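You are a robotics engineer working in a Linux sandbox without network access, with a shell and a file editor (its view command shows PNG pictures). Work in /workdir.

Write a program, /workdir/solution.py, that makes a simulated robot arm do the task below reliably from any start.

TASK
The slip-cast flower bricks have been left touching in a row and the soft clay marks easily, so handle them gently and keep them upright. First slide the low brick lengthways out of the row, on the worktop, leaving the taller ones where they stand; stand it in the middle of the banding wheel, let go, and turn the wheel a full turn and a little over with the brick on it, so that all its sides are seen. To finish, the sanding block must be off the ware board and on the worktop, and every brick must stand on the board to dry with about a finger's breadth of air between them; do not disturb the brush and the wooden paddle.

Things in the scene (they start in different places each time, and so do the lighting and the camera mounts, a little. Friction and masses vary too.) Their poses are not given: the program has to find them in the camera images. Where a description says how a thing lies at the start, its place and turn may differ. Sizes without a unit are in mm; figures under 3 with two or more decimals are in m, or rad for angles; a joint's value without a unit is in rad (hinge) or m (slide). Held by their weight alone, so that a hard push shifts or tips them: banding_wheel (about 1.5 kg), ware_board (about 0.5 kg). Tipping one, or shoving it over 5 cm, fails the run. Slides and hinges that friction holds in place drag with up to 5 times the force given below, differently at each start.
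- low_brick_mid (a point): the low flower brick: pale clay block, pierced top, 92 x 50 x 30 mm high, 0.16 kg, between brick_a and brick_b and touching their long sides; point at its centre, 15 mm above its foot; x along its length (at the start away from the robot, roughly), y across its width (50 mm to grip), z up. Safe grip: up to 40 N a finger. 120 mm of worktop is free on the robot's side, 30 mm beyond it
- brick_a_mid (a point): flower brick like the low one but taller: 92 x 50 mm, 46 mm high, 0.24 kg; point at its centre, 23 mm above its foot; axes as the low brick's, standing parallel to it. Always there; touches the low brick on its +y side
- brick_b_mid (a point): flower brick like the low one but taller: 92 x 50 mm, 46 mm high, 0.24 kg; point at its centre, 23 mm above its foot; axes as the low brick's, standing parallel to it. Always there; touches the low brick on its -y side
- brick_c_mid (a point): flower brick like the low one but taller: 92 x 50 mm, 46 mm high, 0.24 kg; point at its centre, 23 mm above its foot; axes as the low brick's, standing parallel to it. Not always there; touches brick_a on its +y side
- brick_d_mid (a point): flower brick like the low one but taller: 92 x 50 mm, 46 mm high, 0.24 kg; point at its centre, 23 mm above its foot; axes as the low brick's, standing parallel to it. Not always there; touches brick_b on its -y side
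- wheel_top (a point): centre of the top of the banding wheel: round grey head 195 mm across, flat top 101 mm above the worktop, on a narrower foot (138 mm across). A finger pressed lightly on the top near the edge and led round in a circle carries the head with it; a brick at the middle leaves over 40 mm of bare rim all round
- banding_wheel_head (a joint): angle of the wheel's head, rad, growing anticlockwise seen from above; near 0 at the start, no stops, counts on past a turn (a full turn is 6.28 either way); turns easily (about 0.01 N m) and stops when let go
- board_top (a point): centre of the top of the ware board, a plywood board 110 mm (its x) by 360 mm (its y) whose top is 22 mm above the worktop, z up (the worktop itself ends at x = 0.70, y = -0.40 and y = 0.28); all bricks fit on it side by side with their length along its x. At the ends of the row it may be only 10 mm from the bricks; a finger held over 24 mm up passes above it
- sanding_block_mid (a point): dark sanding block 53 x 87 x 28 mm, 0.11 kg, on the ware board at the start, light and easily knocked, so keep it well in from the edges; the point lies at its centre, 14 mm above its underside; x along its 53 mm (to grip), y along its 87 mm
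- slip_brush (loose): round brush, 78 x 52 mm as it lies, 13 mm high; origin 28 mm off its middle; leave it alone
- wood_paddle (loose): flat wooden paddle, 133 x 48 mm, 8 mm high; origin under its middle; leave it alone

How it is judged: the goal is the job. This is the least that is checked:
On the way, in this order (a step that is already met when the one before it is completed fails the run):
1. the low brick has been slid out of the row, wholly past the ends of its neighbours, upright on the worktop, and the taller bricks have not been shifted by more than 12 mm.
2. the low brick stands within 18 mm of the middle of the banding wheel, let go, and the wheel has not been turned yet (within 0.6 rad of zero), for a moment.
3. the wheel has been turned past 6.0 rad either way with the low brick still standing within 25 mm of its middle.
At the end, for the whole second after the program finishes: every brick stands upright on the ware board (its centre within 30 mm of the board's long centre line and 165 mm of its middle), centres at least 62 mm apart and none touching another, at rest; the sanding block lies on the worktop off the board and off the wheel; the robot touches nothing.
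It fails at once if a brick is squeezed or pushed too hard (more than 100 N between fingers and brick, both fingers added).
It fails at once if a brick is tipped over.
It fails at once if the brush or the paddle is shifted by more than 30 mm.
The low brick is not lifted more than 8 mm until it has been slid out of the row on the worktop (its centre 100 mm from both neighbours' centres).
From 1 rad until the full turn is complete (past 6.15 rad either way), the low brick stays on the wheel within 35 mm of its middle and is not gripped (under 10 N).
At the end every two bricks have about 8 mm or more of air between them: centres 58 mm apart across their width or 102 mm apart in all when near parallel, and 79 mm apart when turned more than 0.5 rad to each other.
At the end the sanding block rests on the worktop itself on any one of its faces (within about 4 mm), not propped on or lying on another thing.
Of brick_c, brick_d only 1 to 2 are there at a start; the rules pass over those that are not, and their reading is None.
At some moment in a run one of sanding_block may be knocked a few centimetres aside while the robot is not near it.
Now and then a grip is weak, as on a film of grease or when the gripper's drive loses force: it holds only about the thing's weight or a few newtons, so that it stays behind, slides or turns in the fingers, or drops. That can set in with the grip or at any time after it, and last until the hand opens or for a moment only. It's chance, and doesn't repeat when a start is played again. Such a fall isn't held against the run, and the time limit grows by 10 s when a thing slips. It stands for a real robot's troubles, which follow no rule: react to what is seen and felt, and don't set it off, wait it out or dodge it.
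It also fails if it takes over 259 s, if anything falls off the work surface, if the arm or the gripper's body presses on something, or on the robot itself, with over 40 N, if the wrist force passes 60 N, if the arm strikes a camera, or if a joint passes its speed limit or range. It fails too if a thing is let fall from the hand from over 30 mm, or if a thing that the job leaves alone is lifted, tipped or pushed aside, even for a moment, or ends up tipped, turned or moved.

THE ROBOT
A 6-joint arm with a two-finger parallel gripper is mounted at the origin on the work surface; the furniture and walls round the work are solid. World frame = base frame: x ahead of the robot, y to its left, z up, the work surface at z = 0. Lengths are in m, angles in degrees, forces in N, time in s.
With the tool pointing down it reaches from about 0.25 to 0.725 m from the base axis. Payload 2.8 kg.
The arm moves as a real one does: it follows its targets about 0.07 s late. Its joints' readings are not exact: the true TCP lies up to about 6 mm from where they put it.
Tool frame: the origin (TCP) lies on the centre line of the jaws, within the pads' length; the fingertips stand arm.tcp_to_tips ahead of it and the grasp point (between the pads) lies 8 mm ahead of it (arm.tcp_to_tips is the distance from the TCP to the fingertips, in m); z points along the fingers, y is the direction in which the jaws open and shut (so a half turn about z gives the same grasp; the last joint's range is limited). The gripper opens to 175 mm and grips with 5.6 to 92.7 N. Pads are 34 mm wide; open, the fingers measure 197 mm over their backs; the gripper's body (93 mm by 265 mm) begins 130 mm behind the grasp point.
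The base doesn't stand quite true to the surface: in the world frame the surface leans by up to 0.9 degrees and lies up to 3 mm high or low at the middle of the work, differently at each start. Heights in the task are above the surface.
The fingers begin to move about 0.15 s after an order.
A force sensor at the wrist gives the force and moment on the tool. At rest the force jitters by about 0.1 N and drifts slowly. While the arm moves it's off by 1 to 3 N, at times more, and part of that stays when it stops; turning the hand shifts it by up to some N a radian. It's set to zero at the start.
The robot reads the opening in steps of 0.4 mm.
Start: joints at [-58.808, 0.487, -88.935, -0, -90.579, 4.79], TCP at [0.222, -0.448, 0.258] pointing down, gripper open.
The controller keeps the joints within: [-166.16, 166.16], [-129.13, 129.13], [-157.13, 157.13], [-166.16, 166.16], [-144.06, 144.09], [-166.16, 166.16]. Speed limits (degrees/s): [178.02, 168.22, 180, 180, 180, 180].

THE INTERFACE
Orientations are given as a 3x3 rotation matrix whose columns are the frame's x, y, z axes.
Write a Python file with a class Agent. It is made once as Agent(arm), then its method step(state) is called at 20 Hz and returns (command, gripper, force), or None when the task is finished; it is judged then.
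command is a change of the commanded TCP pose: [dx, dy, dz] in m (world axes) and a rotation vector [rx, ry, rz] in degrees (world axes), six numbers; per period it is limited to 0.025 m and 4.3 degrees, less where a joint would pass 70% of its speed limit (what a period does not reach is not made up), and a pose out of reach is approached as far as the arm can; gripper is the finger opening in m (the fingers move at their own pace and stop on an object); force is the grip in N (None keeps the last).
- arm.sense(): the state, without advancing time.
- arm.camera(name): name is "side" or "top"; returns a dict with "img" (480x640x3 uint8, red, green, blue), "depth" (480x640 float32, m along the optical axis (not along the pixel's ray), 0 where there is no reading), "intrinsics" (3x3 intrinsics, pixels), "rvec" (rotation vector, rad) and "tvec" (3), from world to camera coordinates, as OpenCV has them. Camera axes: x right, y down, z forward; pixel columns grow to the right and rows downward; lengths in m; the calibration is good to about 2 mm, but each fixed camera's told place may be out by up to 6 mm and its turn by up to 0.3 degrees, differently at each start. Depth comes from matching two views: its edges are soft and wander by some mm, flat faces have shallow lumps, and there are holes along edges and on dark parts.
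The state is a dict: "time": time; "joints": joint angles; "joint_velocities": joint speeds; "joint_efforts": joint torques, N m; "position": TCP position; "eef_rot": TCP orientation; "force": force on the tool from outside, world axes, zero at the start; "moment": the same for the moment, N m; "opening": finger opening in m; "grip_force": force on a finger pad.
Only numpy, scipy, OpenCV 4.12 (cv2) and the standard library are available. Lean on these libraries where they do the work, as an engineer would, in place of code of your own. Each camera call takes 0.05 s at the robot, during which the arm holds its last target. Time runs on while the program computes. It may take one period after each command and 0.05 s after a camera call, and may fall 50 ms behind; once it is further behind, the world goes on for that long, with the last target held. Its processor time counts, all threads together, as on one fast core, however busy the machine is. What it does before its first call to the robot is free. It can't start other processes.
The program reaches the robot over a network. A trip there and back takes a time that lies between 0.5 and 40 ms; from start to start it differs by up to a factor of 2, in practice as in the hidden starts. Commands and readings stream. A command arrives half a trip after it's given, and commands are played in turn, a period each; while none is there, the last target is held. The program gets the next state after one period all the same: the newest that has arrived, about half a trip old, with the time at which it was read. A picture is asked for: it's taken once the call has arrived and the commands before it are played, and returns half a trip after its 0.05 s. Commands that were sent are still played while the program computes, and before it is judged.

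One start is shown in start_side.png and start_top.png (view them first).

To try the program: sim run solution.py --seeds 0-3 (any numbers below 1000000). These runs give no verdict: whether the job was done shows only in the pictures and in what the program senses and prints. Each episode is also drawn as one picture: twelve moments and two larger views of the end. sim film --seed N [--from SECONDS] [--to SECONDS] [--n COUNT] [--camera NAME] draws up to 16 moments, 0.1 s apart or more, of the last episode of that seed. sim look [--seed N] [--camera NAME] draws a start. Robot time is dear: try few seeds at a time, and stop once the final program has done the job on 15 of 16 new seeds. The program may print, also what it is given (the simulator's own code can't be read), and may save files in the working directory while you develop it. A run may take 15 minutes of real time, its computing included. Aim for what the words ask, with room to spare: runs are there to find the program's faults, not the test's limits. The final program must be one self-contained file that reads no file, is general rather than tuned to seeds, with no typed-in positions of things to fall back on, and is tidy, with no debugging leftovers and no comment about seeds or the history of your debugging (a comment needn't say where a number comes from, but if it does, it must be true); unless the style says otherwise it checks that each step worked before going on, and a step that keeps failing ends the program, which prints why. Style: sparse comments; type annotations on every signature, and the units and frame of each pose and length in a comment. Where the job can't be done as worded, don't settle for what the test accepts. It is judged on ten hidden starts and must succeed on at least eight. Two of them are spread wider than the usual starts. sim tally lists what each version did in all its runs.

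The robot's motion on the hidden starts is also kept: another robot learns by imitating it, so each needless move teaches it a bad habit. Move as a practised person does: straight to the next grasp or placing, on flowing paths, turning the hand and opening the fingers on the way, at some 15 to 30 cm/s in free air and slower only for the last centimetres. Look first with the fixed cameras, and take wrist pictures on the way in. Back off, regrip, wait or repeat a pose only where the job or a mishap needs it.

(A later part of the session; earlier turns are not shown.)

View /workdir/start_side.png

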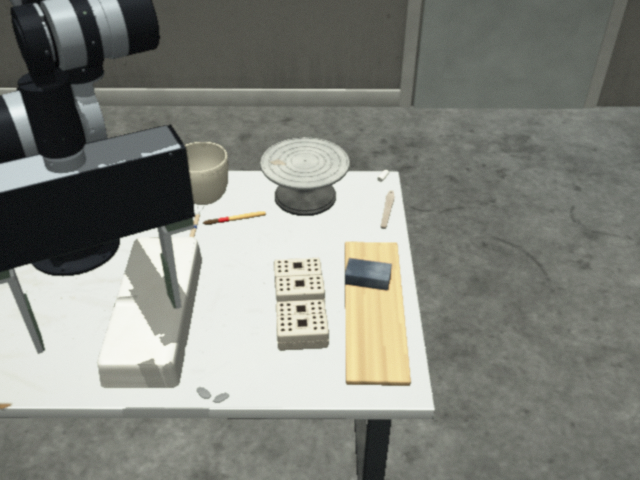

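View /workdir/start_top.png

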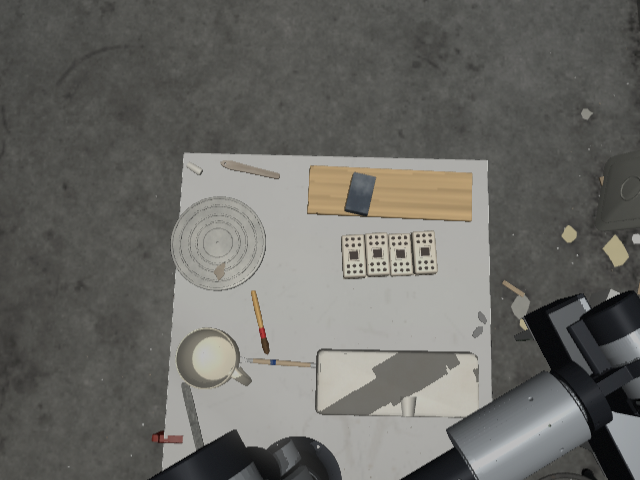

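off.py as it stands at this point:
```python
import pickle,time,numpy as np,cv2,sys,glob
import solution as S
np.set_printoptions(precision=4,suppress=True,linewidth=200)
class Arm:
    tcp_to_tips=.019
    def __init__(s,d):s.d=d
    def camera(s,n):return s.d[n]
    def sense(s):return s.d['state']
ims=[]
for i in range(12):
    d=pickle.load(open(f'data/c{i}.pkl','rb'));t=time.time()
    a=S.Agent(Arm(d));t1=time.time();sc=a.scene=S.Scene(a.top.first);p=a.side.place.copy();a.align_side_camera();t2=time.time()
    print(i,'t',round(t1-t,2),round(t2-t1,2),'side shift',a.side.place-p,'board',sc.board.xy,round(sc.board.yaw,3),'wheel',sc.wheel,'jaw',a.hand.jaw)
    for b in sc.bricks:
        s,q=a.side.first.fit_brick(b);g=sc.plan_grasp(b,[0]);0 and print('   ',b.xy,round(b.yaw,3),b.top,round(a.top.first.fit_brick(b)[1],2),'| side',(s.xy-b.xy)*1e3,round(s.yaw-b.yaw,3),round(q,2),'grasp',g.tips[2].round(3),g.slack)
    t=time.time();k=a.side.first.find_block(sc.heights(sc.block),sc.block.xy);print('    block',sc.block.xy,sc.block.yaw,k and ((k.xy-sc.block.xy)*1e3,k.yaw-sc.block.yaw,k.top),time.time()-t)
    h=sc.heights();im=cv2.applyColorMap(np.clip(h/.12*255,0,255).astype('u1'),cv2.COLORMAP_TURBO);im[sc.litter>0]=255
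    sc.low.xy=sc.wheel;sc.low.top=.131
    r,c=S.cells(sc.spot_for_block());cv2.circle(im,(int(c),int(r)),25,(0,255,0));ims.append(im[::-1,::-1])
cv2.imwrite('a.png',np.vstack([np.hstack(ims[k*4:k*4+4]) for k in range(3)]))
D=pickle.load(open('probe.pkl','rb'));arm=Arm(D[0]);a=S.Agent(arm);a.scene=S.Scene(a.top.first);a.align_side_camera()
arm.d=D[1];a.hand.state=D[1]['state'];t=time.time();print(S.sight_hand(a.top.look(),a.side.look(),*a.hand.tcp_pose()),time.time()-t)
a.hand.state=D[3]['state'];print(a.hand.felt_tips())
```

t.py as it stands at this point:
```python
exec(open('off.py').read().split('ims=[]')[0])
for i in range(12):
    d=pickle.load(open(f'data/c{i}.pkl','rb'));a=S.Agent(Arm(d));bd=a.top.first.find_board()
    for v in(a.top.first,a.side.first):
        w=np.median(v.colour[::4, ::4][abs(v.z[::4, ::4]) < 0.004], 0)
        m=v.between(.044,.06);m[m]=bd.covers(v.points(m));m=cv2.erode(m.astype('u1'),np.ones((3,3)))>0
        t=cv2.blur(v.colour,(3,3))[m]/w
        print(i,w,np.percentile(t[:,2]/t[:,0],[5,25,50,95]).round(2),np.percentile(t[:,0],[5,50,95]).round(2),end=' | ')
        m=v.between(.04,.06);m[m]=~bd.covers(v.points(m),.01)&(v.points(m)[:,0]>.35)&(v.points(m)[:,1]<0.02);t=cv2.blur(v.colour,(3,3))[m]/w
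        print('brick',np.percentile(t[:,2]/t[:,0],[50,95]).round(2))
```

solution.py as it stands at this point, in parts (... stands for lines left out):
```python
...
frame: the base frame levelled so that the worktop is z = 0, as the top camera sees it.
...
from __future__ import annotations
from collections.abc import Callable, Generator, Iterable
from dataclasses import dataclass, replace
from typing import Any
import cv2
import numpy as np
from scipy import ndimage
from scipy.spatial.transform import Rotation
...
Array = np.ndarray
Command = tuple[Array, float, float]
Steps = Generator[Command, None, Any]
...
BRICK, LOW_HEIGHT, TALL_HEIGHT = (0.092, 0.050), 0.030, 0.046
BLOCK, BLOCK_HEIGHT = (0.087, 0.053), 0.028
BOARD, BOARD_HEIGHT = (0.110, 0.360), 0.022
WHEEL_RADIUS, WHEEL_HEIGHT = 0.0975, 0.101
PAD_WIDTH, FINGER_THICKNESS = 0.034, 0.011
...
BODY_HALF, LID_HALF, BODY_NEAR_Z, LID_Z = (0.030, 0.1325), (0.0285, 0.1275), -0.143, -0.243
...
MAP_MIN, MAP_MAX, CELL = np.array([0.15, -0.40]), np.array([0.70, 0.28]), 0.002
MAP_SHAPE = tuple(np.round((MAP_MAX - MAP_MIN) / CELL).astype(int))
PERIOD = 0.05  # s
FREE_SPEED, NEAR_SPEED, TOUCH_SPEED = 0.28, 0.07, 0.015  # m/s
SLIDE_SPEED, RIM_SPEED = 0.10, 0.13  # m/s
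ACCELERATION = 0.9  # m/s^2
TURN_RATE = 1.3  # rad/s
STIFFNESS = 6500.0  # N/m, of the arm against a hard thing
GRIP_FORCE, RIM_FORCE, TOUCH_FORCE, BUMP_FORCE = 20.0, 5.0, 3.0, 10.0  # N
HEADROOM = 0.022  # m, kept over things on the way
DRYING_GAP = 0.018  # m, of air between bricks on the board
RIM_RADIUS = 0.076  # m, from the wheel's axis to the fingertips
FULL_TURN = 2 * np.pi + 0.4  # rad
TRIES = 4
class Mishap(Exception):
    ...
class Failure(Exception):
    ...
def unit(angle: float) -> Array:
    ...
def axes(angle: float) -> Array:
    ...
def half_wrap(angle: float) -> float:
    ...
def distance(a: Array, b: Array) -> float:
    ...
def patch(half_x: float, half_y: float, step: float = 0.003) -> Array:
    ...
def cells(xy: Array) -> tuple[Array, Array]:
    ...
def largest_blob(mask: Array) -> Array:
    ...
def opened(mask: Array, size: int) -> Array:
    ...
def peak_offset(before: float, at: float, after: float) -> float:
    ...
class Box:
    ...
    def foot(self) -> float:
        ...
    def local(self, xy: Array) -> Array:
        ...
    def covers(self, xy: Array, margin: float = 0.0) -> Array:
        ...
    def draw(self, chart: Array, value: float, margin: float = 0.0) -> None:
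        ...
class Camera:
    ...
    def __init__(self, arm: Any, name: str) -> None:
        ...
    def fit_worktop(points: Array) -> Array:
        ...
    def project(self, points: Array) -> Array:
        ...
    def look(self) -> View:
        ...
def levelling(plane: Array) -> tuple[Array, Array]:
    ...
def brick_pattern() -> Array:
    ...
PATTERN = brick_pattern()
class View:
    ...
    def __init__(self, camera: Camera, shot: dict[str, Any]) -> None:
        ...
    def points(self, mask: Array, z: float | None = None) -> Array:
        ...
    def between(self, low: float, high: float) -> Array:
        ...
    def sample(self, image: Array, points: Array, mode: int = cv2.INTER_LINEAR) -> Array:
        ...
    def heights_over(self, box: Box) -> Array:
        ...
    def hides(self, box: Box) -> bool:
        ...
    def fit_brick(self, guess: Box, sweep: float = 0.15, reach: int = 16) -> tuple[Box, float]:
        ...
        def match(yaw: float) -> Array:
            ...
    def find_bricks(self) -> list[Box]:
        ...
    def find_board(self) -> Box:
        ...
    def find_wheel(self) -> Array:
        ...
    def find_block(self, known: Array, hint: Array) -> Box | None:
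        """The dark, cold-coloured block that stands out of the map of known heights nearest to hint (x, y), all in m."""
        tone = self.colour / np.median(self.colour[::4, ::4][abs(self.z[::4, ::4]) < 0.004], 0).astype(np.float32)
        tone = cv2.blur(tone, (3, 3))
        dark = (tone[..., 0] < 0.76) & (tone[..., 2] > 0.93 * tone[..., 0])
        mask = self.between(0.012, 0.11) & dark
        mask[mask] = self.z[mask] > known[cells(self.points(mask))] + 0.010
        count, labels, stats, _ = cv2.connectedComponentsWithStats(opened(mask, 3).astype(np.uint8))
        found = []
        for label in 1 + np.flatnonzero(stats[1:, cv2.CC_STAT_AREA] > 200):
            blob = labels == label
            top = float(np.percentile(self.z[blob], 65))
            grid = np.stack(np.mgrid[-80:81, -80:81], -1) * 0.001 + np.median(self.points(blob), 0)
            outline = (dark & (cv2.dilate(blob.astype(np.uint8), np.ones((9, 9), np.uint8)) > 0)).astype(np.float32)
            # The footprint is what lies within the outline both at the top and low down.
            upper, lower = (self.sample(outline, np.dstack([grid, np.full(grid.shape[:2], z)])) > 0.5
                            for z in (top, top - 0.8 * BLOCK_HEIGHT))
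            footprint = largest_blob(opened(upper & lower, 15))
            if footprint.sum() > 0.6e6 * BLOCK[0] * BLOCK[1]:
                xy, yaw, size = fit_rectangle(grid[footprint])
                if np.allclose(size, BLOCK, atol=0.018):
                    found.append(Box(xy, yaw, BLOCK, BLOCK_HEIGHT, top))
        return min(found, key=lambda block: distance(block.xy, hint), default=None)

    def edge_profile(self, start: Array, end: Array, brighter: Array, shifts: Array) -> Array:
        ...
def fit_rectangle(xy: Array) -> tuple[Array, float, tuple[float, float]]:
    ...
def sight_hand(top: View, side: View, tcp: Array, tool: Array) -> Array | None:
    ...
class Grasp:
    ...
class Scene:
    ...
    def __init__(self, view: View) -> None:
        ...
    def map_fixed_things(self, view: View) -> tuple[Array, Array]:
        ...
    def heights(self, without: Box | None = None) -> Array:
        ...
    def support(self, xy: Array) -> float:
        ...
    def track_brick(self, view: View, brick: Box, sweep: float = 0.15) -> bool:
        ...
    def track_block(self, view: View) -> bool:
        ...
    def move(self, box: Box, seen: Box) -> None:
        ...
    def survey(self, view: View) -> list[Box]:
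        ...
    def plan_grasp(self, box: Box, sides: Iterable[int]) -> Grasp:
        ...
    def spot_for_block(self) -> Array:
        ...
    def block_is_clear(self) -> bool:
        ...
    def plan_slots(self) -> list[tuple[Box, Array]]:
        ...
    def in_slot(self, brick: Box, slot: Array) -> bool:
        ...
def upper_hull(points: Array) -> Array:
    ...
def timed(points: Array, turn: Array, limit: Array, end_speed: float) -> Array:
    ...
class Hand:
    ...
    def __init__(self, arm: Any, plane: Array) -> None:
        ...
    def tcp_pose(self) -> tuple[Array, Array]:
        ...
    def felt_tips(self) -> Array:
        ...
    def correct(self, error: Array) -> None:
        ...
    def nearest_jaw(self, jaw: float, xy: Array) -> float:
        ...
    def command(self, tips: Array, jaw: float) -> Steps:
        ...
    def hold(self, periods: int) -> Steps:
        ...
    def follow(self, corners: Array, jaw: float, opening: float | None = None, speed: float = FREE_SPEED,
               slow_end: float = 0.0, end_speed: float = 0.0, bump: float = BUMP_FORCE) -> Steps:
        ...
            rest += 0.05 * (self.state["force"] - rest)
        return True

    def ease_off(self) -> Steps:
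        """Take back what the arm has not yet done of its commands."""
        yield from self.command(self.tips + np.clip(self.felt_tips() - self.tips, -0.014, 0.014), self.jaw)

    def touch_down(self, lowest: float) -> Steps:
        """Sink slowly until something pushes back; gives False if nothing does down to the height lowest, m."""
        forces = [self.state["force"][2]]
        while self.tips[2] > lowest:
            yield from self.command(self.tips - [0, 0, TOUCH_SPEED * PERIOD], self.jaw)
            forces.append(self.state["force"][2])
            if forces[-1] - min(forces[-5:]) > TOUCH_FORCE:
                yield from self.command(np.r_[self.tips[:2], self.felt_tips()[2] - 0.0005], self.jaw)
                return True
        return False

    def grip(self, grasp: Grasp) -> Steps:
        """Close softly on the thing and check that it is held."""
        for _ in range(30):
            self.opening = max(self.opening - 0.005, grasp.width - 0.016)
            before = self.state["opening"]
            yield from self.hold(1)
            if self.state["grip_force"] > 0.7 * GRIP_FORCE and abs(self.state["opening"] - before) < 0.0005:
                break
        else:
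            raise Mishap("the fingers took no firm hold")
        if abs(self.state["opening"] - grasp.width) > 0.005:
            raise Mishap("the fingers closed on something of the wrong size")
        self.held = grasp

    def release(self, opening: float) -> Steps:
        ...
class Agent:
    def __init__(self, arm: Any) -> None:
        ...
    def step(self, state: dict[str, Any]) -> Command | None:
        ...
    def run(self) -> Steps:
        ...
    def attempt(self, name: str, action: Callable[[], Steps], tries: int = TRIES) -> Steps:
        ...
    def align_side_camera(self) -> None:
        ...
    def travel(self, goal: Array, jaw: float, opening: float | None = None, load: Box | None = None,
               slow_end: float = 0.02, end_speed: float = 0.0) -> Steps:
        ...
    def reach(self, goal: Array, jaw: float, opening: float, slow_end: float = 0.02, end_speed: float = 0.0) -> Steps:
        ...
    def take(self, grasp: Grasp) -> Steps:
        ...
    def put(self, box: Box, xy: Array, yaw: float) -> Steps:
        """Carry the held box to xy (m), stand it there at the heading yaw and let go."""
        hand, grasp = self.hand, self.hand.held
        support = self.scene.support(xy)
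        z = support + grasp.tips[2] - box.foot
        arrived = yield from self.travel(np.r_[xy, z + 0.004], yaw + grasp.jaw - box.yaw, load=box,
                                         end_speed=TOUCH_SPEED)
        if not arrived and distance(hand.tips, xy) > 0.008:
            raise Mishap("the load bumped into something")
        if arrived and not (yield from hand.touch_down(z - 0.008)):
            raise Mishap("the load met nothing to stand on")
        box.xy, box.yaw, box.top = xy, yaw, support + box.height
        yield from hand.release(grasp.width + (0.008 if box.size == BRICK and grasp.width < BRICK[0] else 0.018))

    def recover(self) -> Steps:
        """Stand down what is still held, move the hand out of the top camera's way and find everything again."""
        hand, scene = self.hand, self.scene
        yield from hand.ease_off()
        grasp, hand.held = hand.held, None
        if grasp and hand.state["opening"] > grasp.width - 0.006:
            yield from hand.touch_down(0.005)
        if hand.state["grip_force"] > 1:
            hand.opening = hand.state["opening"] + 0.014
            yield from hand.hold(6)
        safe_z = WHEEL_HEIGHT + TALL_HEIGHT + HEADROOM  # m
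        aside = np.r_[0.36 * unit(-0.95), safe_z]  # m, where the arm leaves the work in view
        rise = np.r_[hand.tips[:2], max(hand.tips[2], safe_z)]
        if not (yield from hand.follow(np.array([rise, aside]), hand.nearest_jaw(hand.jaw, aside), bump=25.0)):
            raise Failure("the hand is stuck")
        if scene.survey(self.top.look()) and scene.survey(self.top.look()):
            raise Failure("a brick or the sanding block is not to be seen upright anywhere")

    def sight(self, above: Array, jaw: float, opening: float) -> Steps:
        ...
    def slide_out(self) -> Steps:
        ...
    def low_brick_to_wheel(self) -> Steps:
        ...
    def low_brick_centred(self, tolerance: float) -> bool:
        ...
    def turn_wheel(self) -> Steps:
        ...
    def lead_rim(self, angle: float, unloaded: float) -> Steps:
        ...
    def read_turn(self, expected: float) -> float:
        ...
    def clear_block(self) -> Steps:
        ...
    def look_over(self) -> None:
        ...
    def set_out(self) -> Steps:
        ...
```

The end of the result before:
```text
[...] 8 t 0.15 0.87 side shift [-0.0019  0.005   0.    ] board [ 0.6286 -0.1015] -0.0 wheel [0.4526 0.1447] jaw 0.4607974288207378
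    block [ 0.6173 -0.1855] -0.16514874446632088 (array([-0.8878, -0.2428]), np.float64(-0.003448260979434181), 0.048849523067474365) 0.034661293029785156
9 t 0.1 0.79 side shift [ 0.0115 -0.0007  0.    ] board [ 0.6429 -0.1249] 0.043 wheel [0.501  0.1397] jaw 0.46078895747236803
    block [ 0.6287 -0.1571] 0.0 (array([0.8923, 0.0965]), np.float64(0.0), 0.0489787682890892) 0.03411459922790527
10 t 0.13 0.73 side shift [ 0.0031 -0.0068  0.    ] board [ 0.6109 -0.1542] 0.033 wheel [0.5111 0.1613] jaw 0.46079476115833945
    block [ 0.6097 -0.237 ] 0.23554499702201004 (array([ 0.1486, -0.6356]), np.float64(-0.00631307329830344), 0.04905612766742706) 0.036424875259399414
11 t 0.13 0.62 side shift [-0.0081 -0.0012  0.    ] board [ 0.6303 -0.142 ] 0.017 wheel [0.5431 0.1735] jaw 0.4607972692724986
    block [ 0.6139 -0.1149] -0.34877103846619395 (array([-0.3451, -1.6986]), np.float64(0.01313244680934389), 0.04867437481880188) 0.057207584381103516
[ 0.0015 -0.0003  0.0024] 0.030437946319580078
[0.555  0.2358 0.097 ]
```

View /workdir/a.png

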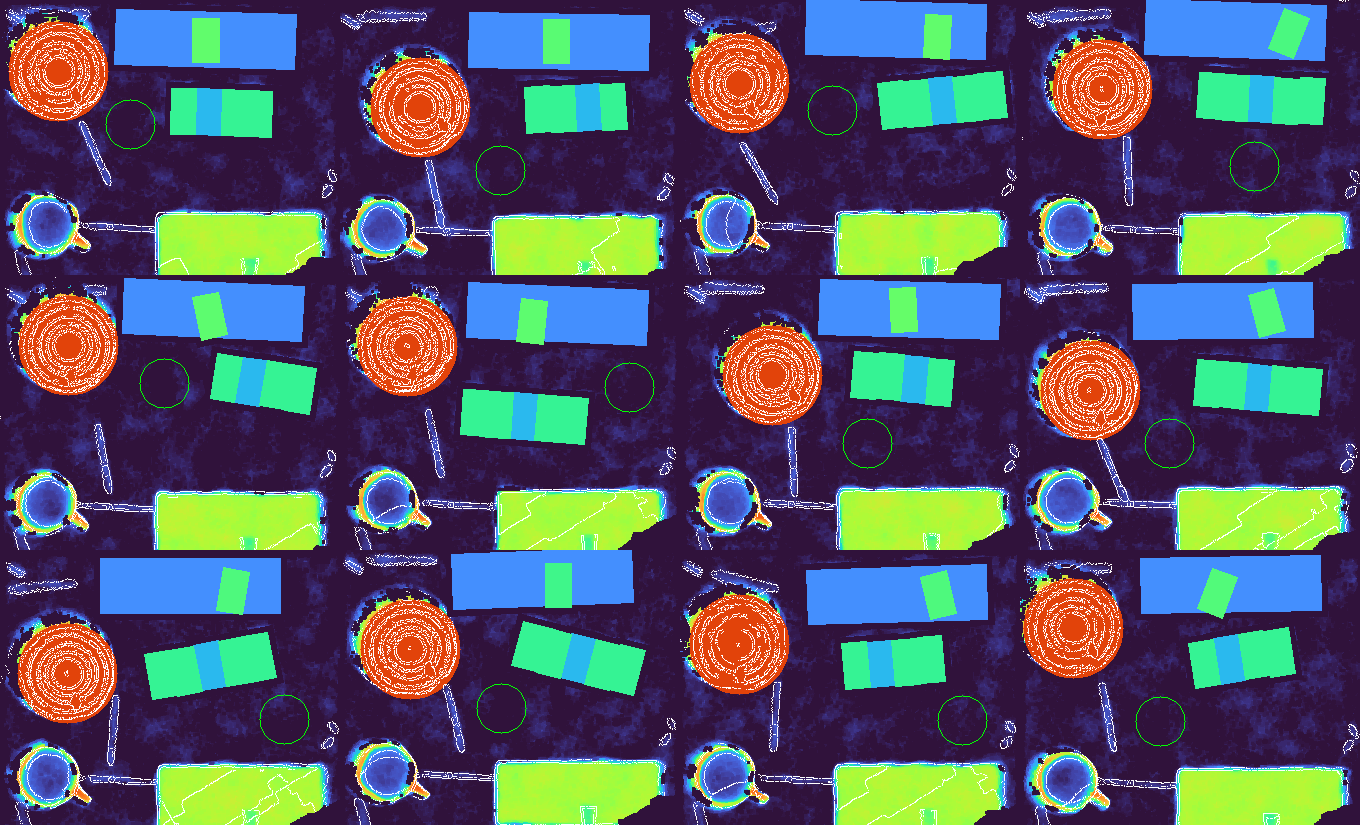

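```bash
cd /workdir; python3 - <<'E'
s=open('solution.py').read()
s=s.replace('''        dark = (tone[..., 0] < 0.76) & (tone[..., 2] > 0.93 * tone[..., 0])
''','''        dark = (tone[..., 0] < 0.76) & (tone[..., 2] > 0.93 * tone[..., 0]) & (abs(self.z) > 0.005)
''')
s=s.replace("                if np.allclose(size, BLOCK, atol=0.018)","                if np.allclose(size, BLOCK, atol=0.018)")
open('solution.py','w').write(s)
open('sol_dbg.py','w').write(s.replace("                if np.allclose(size, BLOCK, atol=0.018)","                print(size,yaw)\n                if np.allclose(size, BLOCK, atol=0.018)"))
E
sed 's/import solution as S/import sol_dbg as S/' off.py > t.py; python3 t.py | grep -v "side shift"
cat > tail.py <<'E'

import pickle as _pk, os as _os, time as _tm
np.set_printoptions(precision=4,suppress=True,linewidth=200)
_A=Agent; _L={'st':[],'views':[]}; _cur=[None]
def _t(): return round(_cur[0].hand.state['time'],2)
def _wrapgen(cls,name,f):
    o=getattr(cls,name)
    def g(self,*a,**k):
        r=yield from o(self,*a,**k); m=f(self,a,r)
        if m: print(_t(),name,m)
        return r
    setattr(cls,name,g)
_wrapgen(Hand,'touch_down',lambda s,a,r:f"{r} z {s.felt_tips()[2]*1e3:.1f} exp {(a[0]+.008)*1e3:.1f}")
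_wrapgen(Hand,'grip',lambda s,a,r:f"op {s.state['opening']:.4f} F {s.state['grip_force']:.1f} z {a[0].tips[2]:.3f} sl {a[0].slack} f {s.state['force'].round(1)}")
_wrapgen(Hand,'follow',lambda s,a,r:None if r else f"BUMP {s.tips} {s.state['force']}")
_o1=sight_hand
def sight_hand(*a):
    r=_o1(*a);print(_t(),'sight',r);return r
_o2=_A.read_turn
def _rt(s,e):
    r=_o2(s,e);print(_t(),'turn exp',round(e,2),'got',round(r,2),'total',round(s.turned,2),'off',(s.scene.low.xy-s.scene.wheel)*1e3);return r
_A.read_turn=_rt
_o3=Camera.look
def _lk(s):
    shot=s.arm.camera(s.name);_L['views'].append((_t(),s.name,shot,s.arm.sense()));return View(s,shot)
Camera.look=_lk
class Agent(_A):
    def __init__(s,arm):
        _cur[0]=s;_A.__init__(s,arm)
    def step(s,st):
        r=_A.step(s,st)
        _L['st'].append(np.r_[st['time'],s.hand.felt_tips(),s.hand.tips,st['force'],st['opening'],st['grip_force'],s.hand.opening,s.hand.held is not None,st['joints']])
        if r is None:
            if hasattr(s,'scene'):
                sc=s.scene
                print('final',[(tuple((sc.board.local(b.xy)*1e3).round().astype(int).tolist()),round(float(half_wrap(b.yaw-sc.board.yaw)),2)) for b in sorted(sc.bricks,key=lambda b:b.xy[1])],'block',sc.block.xy,round(sc.block.top,3))
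            _L['first']={c.name:(c.first.colour,c.first.depth) for c in(s.top,s.side)}
            n=len(_os.listdir('logs'));fn=f'logs/{n}_{int(s.top.place[0]*1e5)}.pkl';_pk.dump(_L,open(fn,'wb'));print(fn)
        return r
E
mkdir -p logs; cat solution.py tail.py > dbg.py; time sim run dbg.py --seeds 0
```

```text
(0.079, 0.047) 0.0
(0.079, 0.05) 0.0
(0.08652439880371093, 0.043777225494384765) -1.363300108558251
    block [ 0.6194 -0.1322] 0.0 (array([1.9572, 1.2079]), np.float64(0.0), 0.0475778691470623) 0.03226184844970703
(0.079, 0.048) 0.0
(0.127, 0.12300001525878906) 0.0
(0.07999998474121094, 0.045999992370605466) 0.0
    block [ 0.6166 -0.1534] 0.0 (array([ 0.7289, -1.1509]), np.float64(0.0), 0.04865211993455887) 0.024070262908935547
(0.08177919769287109, 0.04776885986328125) -0.045423141868500494
(0.084, 0.046999984741210935) 0.0
    block [ 0.6265 -0.2346] -0.045423141868500494 (array([-0.4371, -2.4297]), np.float64(0.045423141868500494), 0.05078429356217384) 0.03285932540893555
(0.08219101715087891, 0.04825308609008789) -0.3769091995956444
(0.20457960510253906, 0.09137181091308594) -1.0121969565702313
(0.08226305389404297, 0.04809510040283203) -0.38050633128001454
    block [ 0.6328 -0.258 ] -0.3769091995956444 (array([-0.7372, -2.2742]), np.float64(-0.0035971316843701473), 0.04937606304883957) 0.0286099910736084
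(0.08185420989990234, 0.048097312927246096) 0.20632389472479273
(0.08472216796875, 0.04667564010620117) 0.19739556394651792
    block [ 0.6178 -0.1403] 0.20632389472479273 (array([-1.843 , -0.4543]), np.float64(-0.008928330778274818), 0.050003476440906525) 0.03518223762512207
(0.08683602905273438, 0.04773625564575195) -0.10487688162397468
(0.08258807373046875, 0.04607022476196289) -0.09966867063816132
    block [ 0.6069 -0.1044] -0.10487688162397468 (array([ 3.8596, -0.8211]), np.float64(0.005208210985813366), 0.048821914941072464) 0.02380967140197754
(0.08181206512451172, 0.04832619094848633) 0.04758310283179856
(0.08024394989013672, 0.04861027908325195) 0.019997335407890393
    block [ 0.6299 -0.1671] 0.04758310283179856 (array([ 0.4976, -2.5184]), np.float64(-0.02758576742390817), 0.050118304789066315) 0.030063152313232422
(0.0821388168334961, 0.04800017929077149) 0.26916747236328753
(0.20457955932617186, 0.09115980529785156) -1.0121969565702313
    block [ 0.6242 -0.2136] 0.26916747236328753 None 0.028026103973388672
(0.08088430786132812, 0.047018112182617186) -0.16514874446632088
(0.08184413146972656, 0.045620445251464845) -0.16859700544575507
    block [ 0.6173 -0.1855] -0.16514874446632088 (array([-0.8878, -0.2428]), np.float64(-0.003448260979434181), 0.048849523067474365) 0.0240936279296875
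(0.085, 0.048) 0.0
(0.083, 0.044) 0.0
    block [ 0.6287 -0.1571] 0.0 (array([0.8923, 0.0965]), np.float64(0.0), 0.0489787682890892) 0.03151369094848633
(0.08164163970947266, 0.04877495193481445) 0.23554499702201004
(0.2034544677734375, 0.09087847900390625) -1.0343608817158203
(0.0803094482421875, 0.047555919647216796) 0.2292319237237066
    block [ 0.6097 -0.237 ] 0.23554499702201004 (array([ 0.1486, -0.6356]), np.float64(-0.00631307329830344), 0.04905612766742706) 0.029259920120239258
(0.0866318588256836, 0.047929454803466796) -0.34877103846619395
(0.08297983551025391, 0.04830791854858398) -0.33563859165685006
    block [ 0.6139 -0.1149] -0.34877103846619395 (array([-0.3451, -1.6986]), np.float64(0.01313244680934389), 0.04867437481880188) 0.025542259216308594
(0.079, 0.047) 0.0
[ 0.0015 -0.0003  0.0024] 0.018650531768798828
[0.555  0.2358 0.097 ]
seed 0: stopped at 32.20 s: the program stopped with an error, or used up its computing time (32.2 s, 0.16 s of it while the program computed)
  peaks (forces smoothed over 0.04 s; joint_speed as a share of its limit): {'wrist_N': 18.27, 'joint_speed': 0.53}
  printed:
    Traceback (most recent call last):
      File "/workdir/dbg.py", line 661, in attempt
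        return (yield from action())
                ^^^^^^^^^^^^^^^^^^^
      File "/workdir/dbg.py", line 859, in set_out
        yield from self.put(brick, slot, scene.board.yaw)
      File "/workdir/dbg.py", line 709, in put
        arrived = yield from self.travel(np.r_[xy, z + 0.004], yaw + grasp.jaw - box.yaw, load=box,
                  ^^^^^^^^^^^^^^^^^^^^^^^^^^^^^^^^^^^^^^^^^^^^^^^^^^^^^^^^^^^^^^^^^^^^^^^^^^^^^^^^^
      File "/workdir/dbg.py", line 694, in travel
        return (yield from hand.follow(np.vstack([corners, goal]), jaw, opening, FREE_SPEED, slow_end, end_speed))
                ^^^^^^^^^^^^^^^^^^^^^^^^^^^^^^^^^^^^^^^^^^^^^^^^^^^^^^^^^^^^^^^^^^^^^^^^^^^^^^^^^^^^^^^^^^^^^^^^^
      File "/workdir/dbg.py", line 874, in g
        r=yield from o(self,*a,**k); m=f(self,a,r)
          ^^^^^^^^^^^^^^^^^^^^^^^^^
      File "/workdir/dbg.py", line 586, in follow
        yield from self.command(row[:3], row[3])
      File "/workdir/dbg.py", line 554, in command
        raise Mishap("the load slipped out of the fingers")
    program.Mishap: the load slipped out of the fingers
    
    During handling of the above exception, another exception occurred:
    
    Traceback (most recent call last):
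      File "/workdir/dbg.py", line 896, in step
        r=_A.step(s,st)
      File "/workdir/dbg.py", line 645, in step
        return next(self.job, None)
      File "/workdir/dbg.py", line 653, in run
        yield from self.attempt("set the bricks out to dry", self.set_out, 2 * TRIES)
      File "/workdir/dbg.py", line 664, in attempt
        yield from self.recover()
      File "/workdir/dbg.py", line 721, in recover
        yield from hand.ease_off()
      File "/workdir/dbg.py", line 595, in ease_off
        yield from self.command(self.tips + np.clip(self.felt_tips() - self.tips, -0.014, 0.014), self.jaw)
      File "/workdir/dbg.py", line 554, in command
        raise Mishap("the load slipped out of the fingers")
    program.Mishap: the load slipped out of the fingers
    2.41 sight [0.0009 0.     0.0018]
    3.76 grip op 0.0921 F 20.0 z 0.009 sl 0.012 f [-0.  -0.2  0.7]
    7.61 touch_down True z 109.6 exp 110.0
    9.63 touch_down True z 99.6 exp 101.0
    10.98 turn exp 1.76 got 1.78 total 1.78 off [ 6.0599 -1.1515]
    14.61 turn exp 4.9 got 4.97 total 6.75 off [ 7.1986 -4.1433]
    18.0 grip op 0.0500 F 20.0 z 0.030 sl 0.012 f [-1.7 -0.4  0.1]
    20.2 touch_down True z 8.5 exp 8.4
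    22.77 grip op 0.0921 F 20.0 z 0.110 sl 0.012 f [ 0.1  0.  -0.1]
    24.73 touch_down True z 31.3 exp 31.0
    27.36 grip op 0.0921 F 20.0 z 0.015 sl 0.012 f [-0.1 -0.1  0.7]
    29.26 touch_down True z 36.7 exp 37.0
    31.74 grip op 0.0921 F 20.0 z 0.017 sl 0.012 f [ 0.5 -0.2 -0.3]
    32.1 s, trying to set the bricks out to dry: the load slipped out of the fingers.
seed 0 drawn, picture: /workdir/pics/film_14_0.png
1 run

real	1m22.116s
user	0m0.074s
sys	0m0.013s
```

View /workdir/pics/film_14_0.png

```bash
cd /workdir; wc solution.py; cat > t.py <<'E'
exec(open('off.py').read().split('ims=[]')[0])
for i in range(12):
    d=pickle.load(open(f'data/c{i}.pkl','rb'));a=S.Agent(Arm(d));sc=a.scene=S.Scene(a.top.first);a.align_side_camera()
    dy=np.mean([a.side.first.fit_brick(b)[0].yaw-b.yaw for b in sc.bricks[1:]])
    w=a.side.first.find_wheel()
    print(i,(w-sc.wheel)*1e3,'pred x from yaw',-dy*(sc.wheel-sc.low.xy)[1]*1e3)
    if i==7:
        v=a.side.first;t=cv2.blur((v.colour/np.median(v.colour[::4, ::4][abs(v.z[::4, ::4]) < 0.004], 0)).astype('f4'),(3,3))
        dark = (t[..., 0] < 0.76) & (t[..., 2] > 0.93 * t[..., 0])
        cv2.imwrite('a.png',cv2.resize(np.hstack([v.colour[200:400,300:480,::-1],np.dstack([dark*255,(v.z>.032)*255,(v.depth==0)*255]).astype('u1')[200:400,300:480]]),None,fx=4,fy=4,interpolation=0))
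E
python3 t.py
```

View /workdir/a.png

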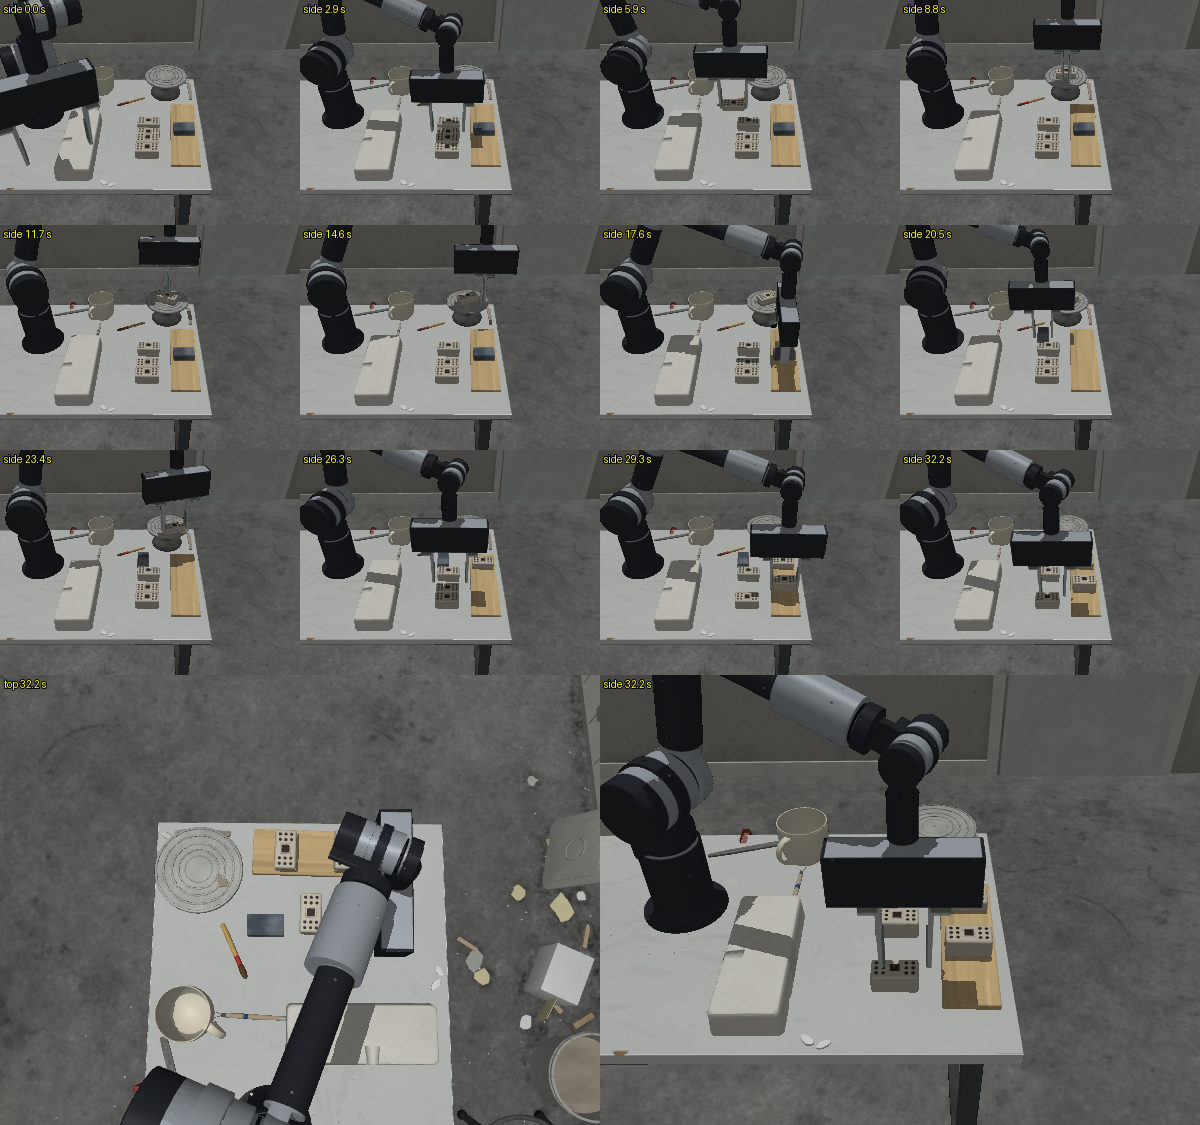

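```text
  865  5573 45715 solution.py
0 [-3.043  -3.7815] pred x from yaw -1.5922704918634967
1 [ 1.7738 -2.0472] pred x from yaw 1.3387881624456999
2 [-3.8918 -0.1726] pred x from yaw -1.610747562423119
3 [ 1.6425 -3.029 ] pred x from yaw 1.004500833507207
4 [-4.2684 -0.3204] pred x from yaw -2.381363950366645
5 [-0.6255  1.3922] pred x from yaw -1.654891131851968
6 [-1.0788 -5.3118] pred x from yaw 1.815439422905598
7 [-1.4287 -3.6393] pred x from yaw 0.7008319355527218
8 [-0.5676 -2.2755] pred x from yaw -0.45600695504620326
9 [-4.1025 -2.6586] pred x from yaw -2.6510783182637763
10 [0.7461 0.2266] pred x from yaw -0.7335257540644701
11 [-3.387  -4.7124] pred x from yaw -1.3972199107348087
```

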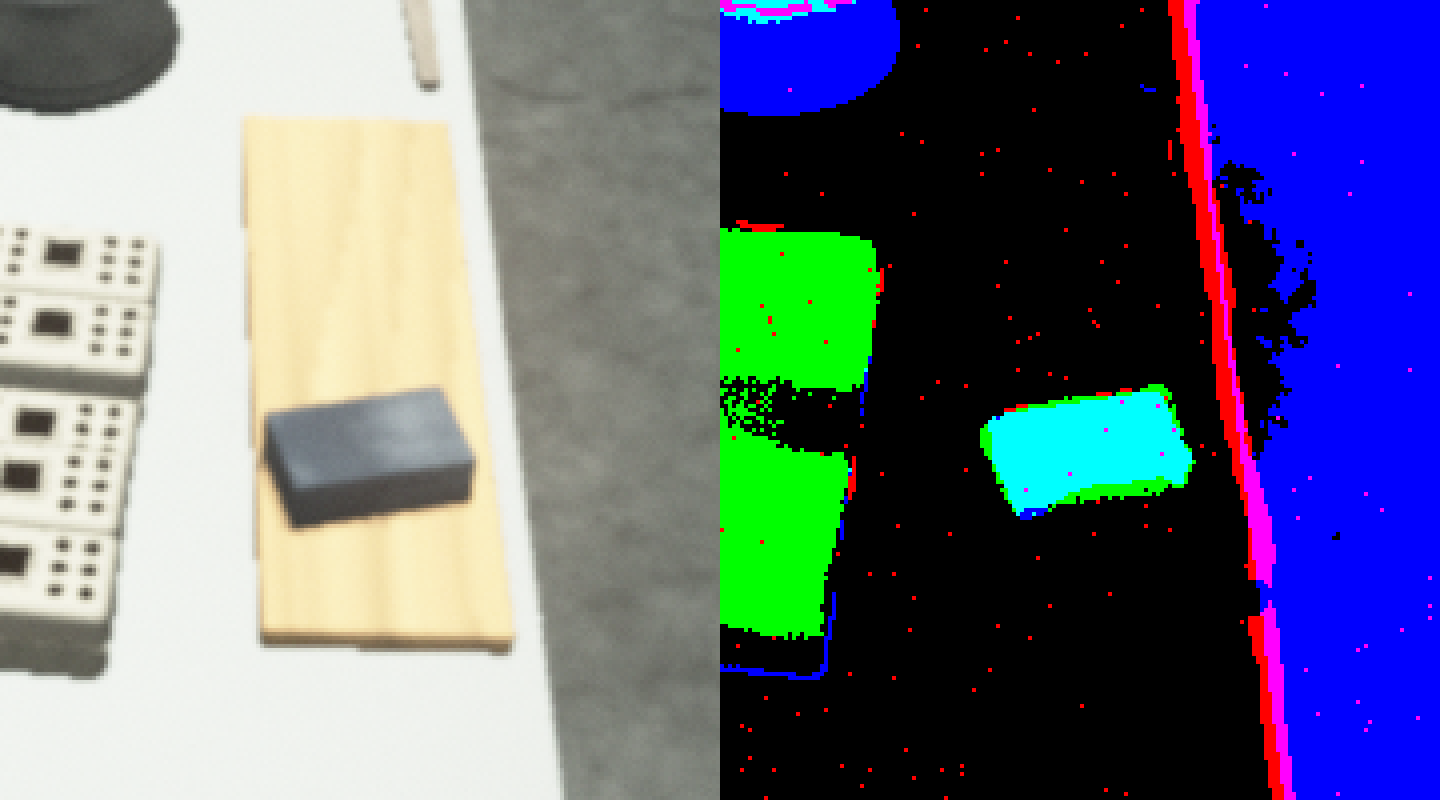

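```bash
cd /workdir; python3 - <<'E'
s=open('solution.py').read()
s=s.replace("(tone[..., 2] > 0.93 * tone[..., 0])","(tone[..., 2] > tone[..., 0] - 0.09)")
s=s.replace('''        yield from hand.ease_off()
        grasp, hand.held = hand.held, None
''','''        grasp, hand.held = hand.held, None
        yield from hand.ease_off()
''')
s=s.replace("        self.held = grasp\n","        self.held = replace(grasp, width=float(self.state[\"opening\"]))\n")
s=s.replace("if abs(self.state[\"opening\"] - grasp.width) > 0.005","if abs(self.state[\"opening\"] - grasp.width) > 0.007")
s=s.replace("grasp.width < BRICK[0] else","grasp.width < 0.07 else")
open('solution.py','w').write(s)
E
python3 off.py | grep -v "side shift"; cat solution.py tail.py > dbg.py; time sim run dbg.py --seeds 0-2
```

```text
    block [ 0.6201 -0.1327] 0.0 (array([1.0127, 0.1708]), np.float64(0.0), 0.04749077558517456) 0.03751015663146973
    block [ 0.6162 -0.1531] 0.0 (array([ 0.6962, -2.4523]), np.float64(0.0), 0.048621464520692825) 0.02687692642211914
    block [ 0.6258 -0.2348] 0.0 (array([ 0.5755, -2.8789]), np.float64(0.0), 0.05068930238485336) 0.032288551330566406
    block [ 0.6328 -0.2582] -0.38050633128001454 (array([-0.6802, -2.3044]), np.float64(0.00751863638951189), 0.04934712126851082) 0.027875423431396484
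    block [ 0.6156 -0.141 ] 0.20349303770982252 (array([ 0.5815, -0.7703]), np.float64(0.007600295566436266), 0.0499531626701355) 0.04669761657714844
    block [ 0.6071 -0.1044] -0.10308177789120698 (array([ 3.9106, -1.0727]), np.float64(0.012421915430511632), 0.04879844933748245) 0.04389834403991699
    block [ 0.6291 -0.1663] 0.0 (array([ 0.7705, -4.4033]), np.float64(0.029403287482913987), 0.049989957362413406) 0.028725385665893555
    block [ 0.624  -0.2134] 0.278299651478251 (array([-0.0099, -1.8817]), np.float64(-0.02097593891757521), 0.04876464605331421) 0.04660224914550781
    block [ 0.6142 -0.1848] -0.1418970844630021 (array([ 2.8203, -1.8706]), np.float64(-0.00847431174668678), 0.04870542138814926) 0.03220105171203613
    block [ 0.629 -0.157] 0.0 (array([ 0.5414, -1.3064]), np.float64(0.0), 0.04893852397799492) 0.03860068321228027
    block [ 0.6093 -0.2365] 0.22679884310705356 (array([ 0.6339, -1.6685]), np.float64(0.010049904426604694), 0.048988066613674164) 0.031690120697021484
    block [ 0.6132 -0.1151] -0.3392925818304935 (array([ 0.3801, -1.7593]), np.float64(0.04079363578756201), 0.04865831136703491) 0.02985072135925293
[ 0.0015 -0.0003  0.0024] 0.020667314529418945
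[0.555  0.2358 0.097 ]
seed 0: ran (43.34 s, 0.33 s of it while the program computed)
  peaks (forces smoothed over 0.04 s; joint_speed as a share of its limit): {'wrist_N': 18.71, 'joint_speed': 0.5}
  printed:
    2.42 sight [0.0009 0.     0.0018]
    3.77 grip op 0.0921 F 20.0 z 0.009 sl 0.012 f [ 0.  -0.2  0.7]
    7.52 touch_down True z 111.9 exp 110.0
    9.54 touch_down True z 99.6 exp 101.0
    10.89 turn exp 1.76 got 1.86 total 1.86 off [ 6.7847 -0.6486]
    14.32 turn exp 4.83 got 4.78 total 6.64 off [ 7.7479 -5.7969]
    14.68 follow BUMP [0.6271 0.1304 0.1   ] [-0.7612 -0.4444 -0.967 ]
    14.7 s, trying to set the bricks out to dry: the fingers bumped into something.
    21.07 grip op 0.0500 F 20.0 z 0.030 sl 0.012 f [-1.5 -0.3  0.4]
    23.27 touch_down True z 8.5 exp 8.4
    25.86 grip op 0.0921 F 20.0 z 0.110 sl 0.012 f [-0.2  0.2  0.8]
    27.81 touch_down True z 31.3 exp 31.0
    30.44 grip op 0.0921 F 20.0 z 0.015 sl 0.012 f [ 0.2 -0.2  0.9]
    32.34 touch_down True z 36.7 exp 37.0
    34.83 grip op 0.0921 F 20.0 z 0.017 sl 0.012 f [ 0.4 -0.4 -0.1]
    36.48 touch_down True z 38.8 exp 39.0
    39.1 grip op 0.0921 F 20.0 z 0.014 sl 0.012 f [0.7 0.6 0. ]
    40.8 touch_down True z 35.6 exp 35.8
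    Done: the bricks stand on the ware board.
    final [((-1, -103), -0.01), ((-1, -34), 0.0), ((0, 33), -0.0), ((-1, 105), -0.0)] block [0.4502 0.017 ] 0.028
    logs/0_25608.pkl
seed 1: ran (45.64 s, 0.36 s of it while the program computed)
  peaks (forces smoothed over 0.04 s; joint_speed as a share of its limit): {'wrist_N': 23.2, 'joint_speed': 0.48}
  printed:
    2.26 sight [-0.0057  0.0081 -0.0027]
    3.56 grip op 0.0921 F 20.0 z 0.009 sl 0.012 f [-0.6 -0.3  0.9]
    7.46 touch_down True z 110.0 exp 110.0
    9.54 touch_down True z 99.0 exp 101.0
    10.89 turn exp 1.76 got 1.29 total 1.29 off [ 2.3021 -1.452 ]
    16.27 turn exp 5.4 got 4.86 total 6.14 off [2.1227 4.725 ]
    17.0 turn exp 0.54 got 0.28 total 6.42 off [1.2226 1.645 ]
    17.52 turn exp 0.26 got 0.21 total 6.63 off [1.2476 1.3979]
    17.88 follow BUMP [0.4214 0.0737 0.1   ] [-1.6116 -0.2952  0.1098]
    17.9 s, trying to set the bricks out to dry: the fingers bumped into something.
    23.73 grip op 0.0500 F 20.0 z 0.030 sl 0.012 f [ 0.8  1.5 -0.1]
    25.93 touch_down True z 9.6 exp 8.4
    28.57 grip op 0.0921 F 20.0 z 0.110 sl 0.012 f [ 0.  -0.2  0.6]
    30.62 touch_down True z 30.6 exp 31.0
    33.29 grip op 0.0921 F 20.0 z 0.028 sl 0.012 f [-0.9 -0.4  1.3]
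    34.94 touch_down True z 49.2 exp 50.0
    37.37 grip op 0.0921 F 20.0 z 0.015 sl 0.012 f [0.2 1.3 2. ]
    39.27 touch_down True z 36.9 exp 37.4
    41.7 grip op 0.0921 F 20.0 z 0.014 sl 0.012 f [-0.5  1.1  2. ]
    43.1 touch_down True z 40.2 exp 35.8
    Done: the bricks stand on the ware board.
    final [((-1, -103), -0.0), ((-1, -35), -0.0), ((-1, 33), -0.0), ((-1, 103), -0.01)] block [ 0.3282 -0.0769] 0.028
    logs/1_25948.pkl
seed 2: ran (58.44 s, 0.59 s of it while the program computed)
  peaks (forces smoothed over 0.04 s; joint_speed as a share of its limit): {'wrist_N': 17.47, 'joint_speed': 0.52}
  printed:
    2.23 sight [0.0012 0.0024 0.0039]
    3.58 grip op 0.0921 F 20.0 z 0.013 sl 0.012 f [-0.1 -0.3  0.6]
    7.53 touch_down True z 117.4 exp 114.3
    9.61 touch_down True z 97.9 exp 101.0
    10.96 turn exp 1.76 got 1.52 total 1.52 off [ 5.7654 -1.6591]
    15.34 turn exp 5.16 got 5.6 total 7.13 off [4.6247 4.2573]
    19.4 grip op 0.0500 F 20.0 z 0.030 sl 0.012 f [0.2 0.5 0.1]
    21.55 touch_down True z 9.1 exp 8.4
    25.1 s, trying to set the bricks out to dry: the fingers took no firm hold.
    31.22 grip op 0.0921 F 20.0 z 0.110 sl 0.012 f [-0.5  1.  -0.3]
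    33.32 touch_down True z 31.2 exp 31.0
    35.89 grip op 0.0921 F 20.0 z 0.016 sl 0.012 f [-0.6  0.5 -0. ]
    37.89 touch_down True z 36.8 exp 38.4
    40.42 grip op 0.0921 F 20.0 z 0.016 sl 0.012 f [-0.5  0.2 -0.1]
    40.8 s, trying to set the bricks out to dry: the load slipped out of the fingers.
    45.45 grip op 0.0921 F 20.0 z 0.016 sl 0.012 f [-1.   1.4  1.2]
    47.2 touch_down True z 36.8 exp 38.2
    49.83 grip op 0.0921 F 20.0 z 0.014 sl 0.012 f [-1.5  0.6  0.5]
    51.77 touch_down True z 34.5 exp 35.8
    54.26 grip op 0.0921 F 20.0 z 0.028 sl 0.012 f [-1.1  0.8  0.7]
    55.96 touch_down True z 48.8 exp 50.0
    Done: the bricks stand on the ware board.
    final [((0, -137), 0.0), ((0, -69), 0.0), ((0, -1), 0.0), ((0, 67), -0.01), ((0, 136), -0.0)] block [ 0.519  -0.0535] 0.028
    logs/2_24912.pkl
seed 0 drawn, picture: /workdir/pics/film_17_0.png
seed 1 drawn, picture: /workdir/pics/film_17_1.png
seed 2 drawn, picture: /workdir/pics/film_17_2.png
3 run

real	2m55.161s
user	0m0.046s
sys	0m0.025s
```

```bash
cd /workdir; python3 -c "import matplotlib" ; cat > pl.py <<'E'
import pickle,sys,numpy as np,cv2
def plot(ser,t,W=1700,H=210):
    im=np.full((H,W,3),255,'u1');lo=min(s.min() for s in ser);hi=max(s.max() for s in ser)+1e-9
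    for k in range(int(t[0])+1,int(t[-1])+1):
        x=int((k-t[0])/(t[-1]-t[0])*W);cv2.line(im,(x,0),(x,H),(225,)*3);cv2.putText(im,str(k),(x,H-3),0,.35,(0,0,0))
    y=int(H-10-(0-lo)/(hi-lo)*(H-20));cv2.line(im,(0,y),(W,y),(180,)*3)
    for s,c in zip(ser,[(0,0,255),(0,160,0),(255,0,0),(0,0,0)]):
        cv2.polylines(im,[np.c_[(t-t[0])/(t[-1]-t[0])*W,H-10-(s-lo)/(hi-lo)*(H-20)].astype('i4')],False,c,1,16)
    cv2.putText(im,f'{lo:.3f}..{hi:.3f}',(3,12),0,.45,(0,0,0));return im
out=[]
for f in sys.argv[3:]:
    A=np.array(pickle.load(open(f,'rb'))['st']);A=A[(A[:,0]>float(sys.argv[1]))&(A[:,0]<float(sys.argv[2]))];t=A[:,0]
    v=np.linalg.norm(np.gradient(A[:,1:4],t,axis=0),axis=1)
    out+=[plot([v,A[:,3],A[:,10]],t),plot([A[:,7],A[:,8],A[:,9],A[:,11]/2],t)]
cv2.imwrite('a.png',np.vstack(out))
E
python3 pl.py 0 44 logs/0_* logs/1_* logs/2_*
```

View /workdir/a.png

```text
Traceback (most recent call last):
  File "<string>", line 1, in <module>
    import matplotlib
ModuleNotFoundError: No module named 'matplotlib'
```

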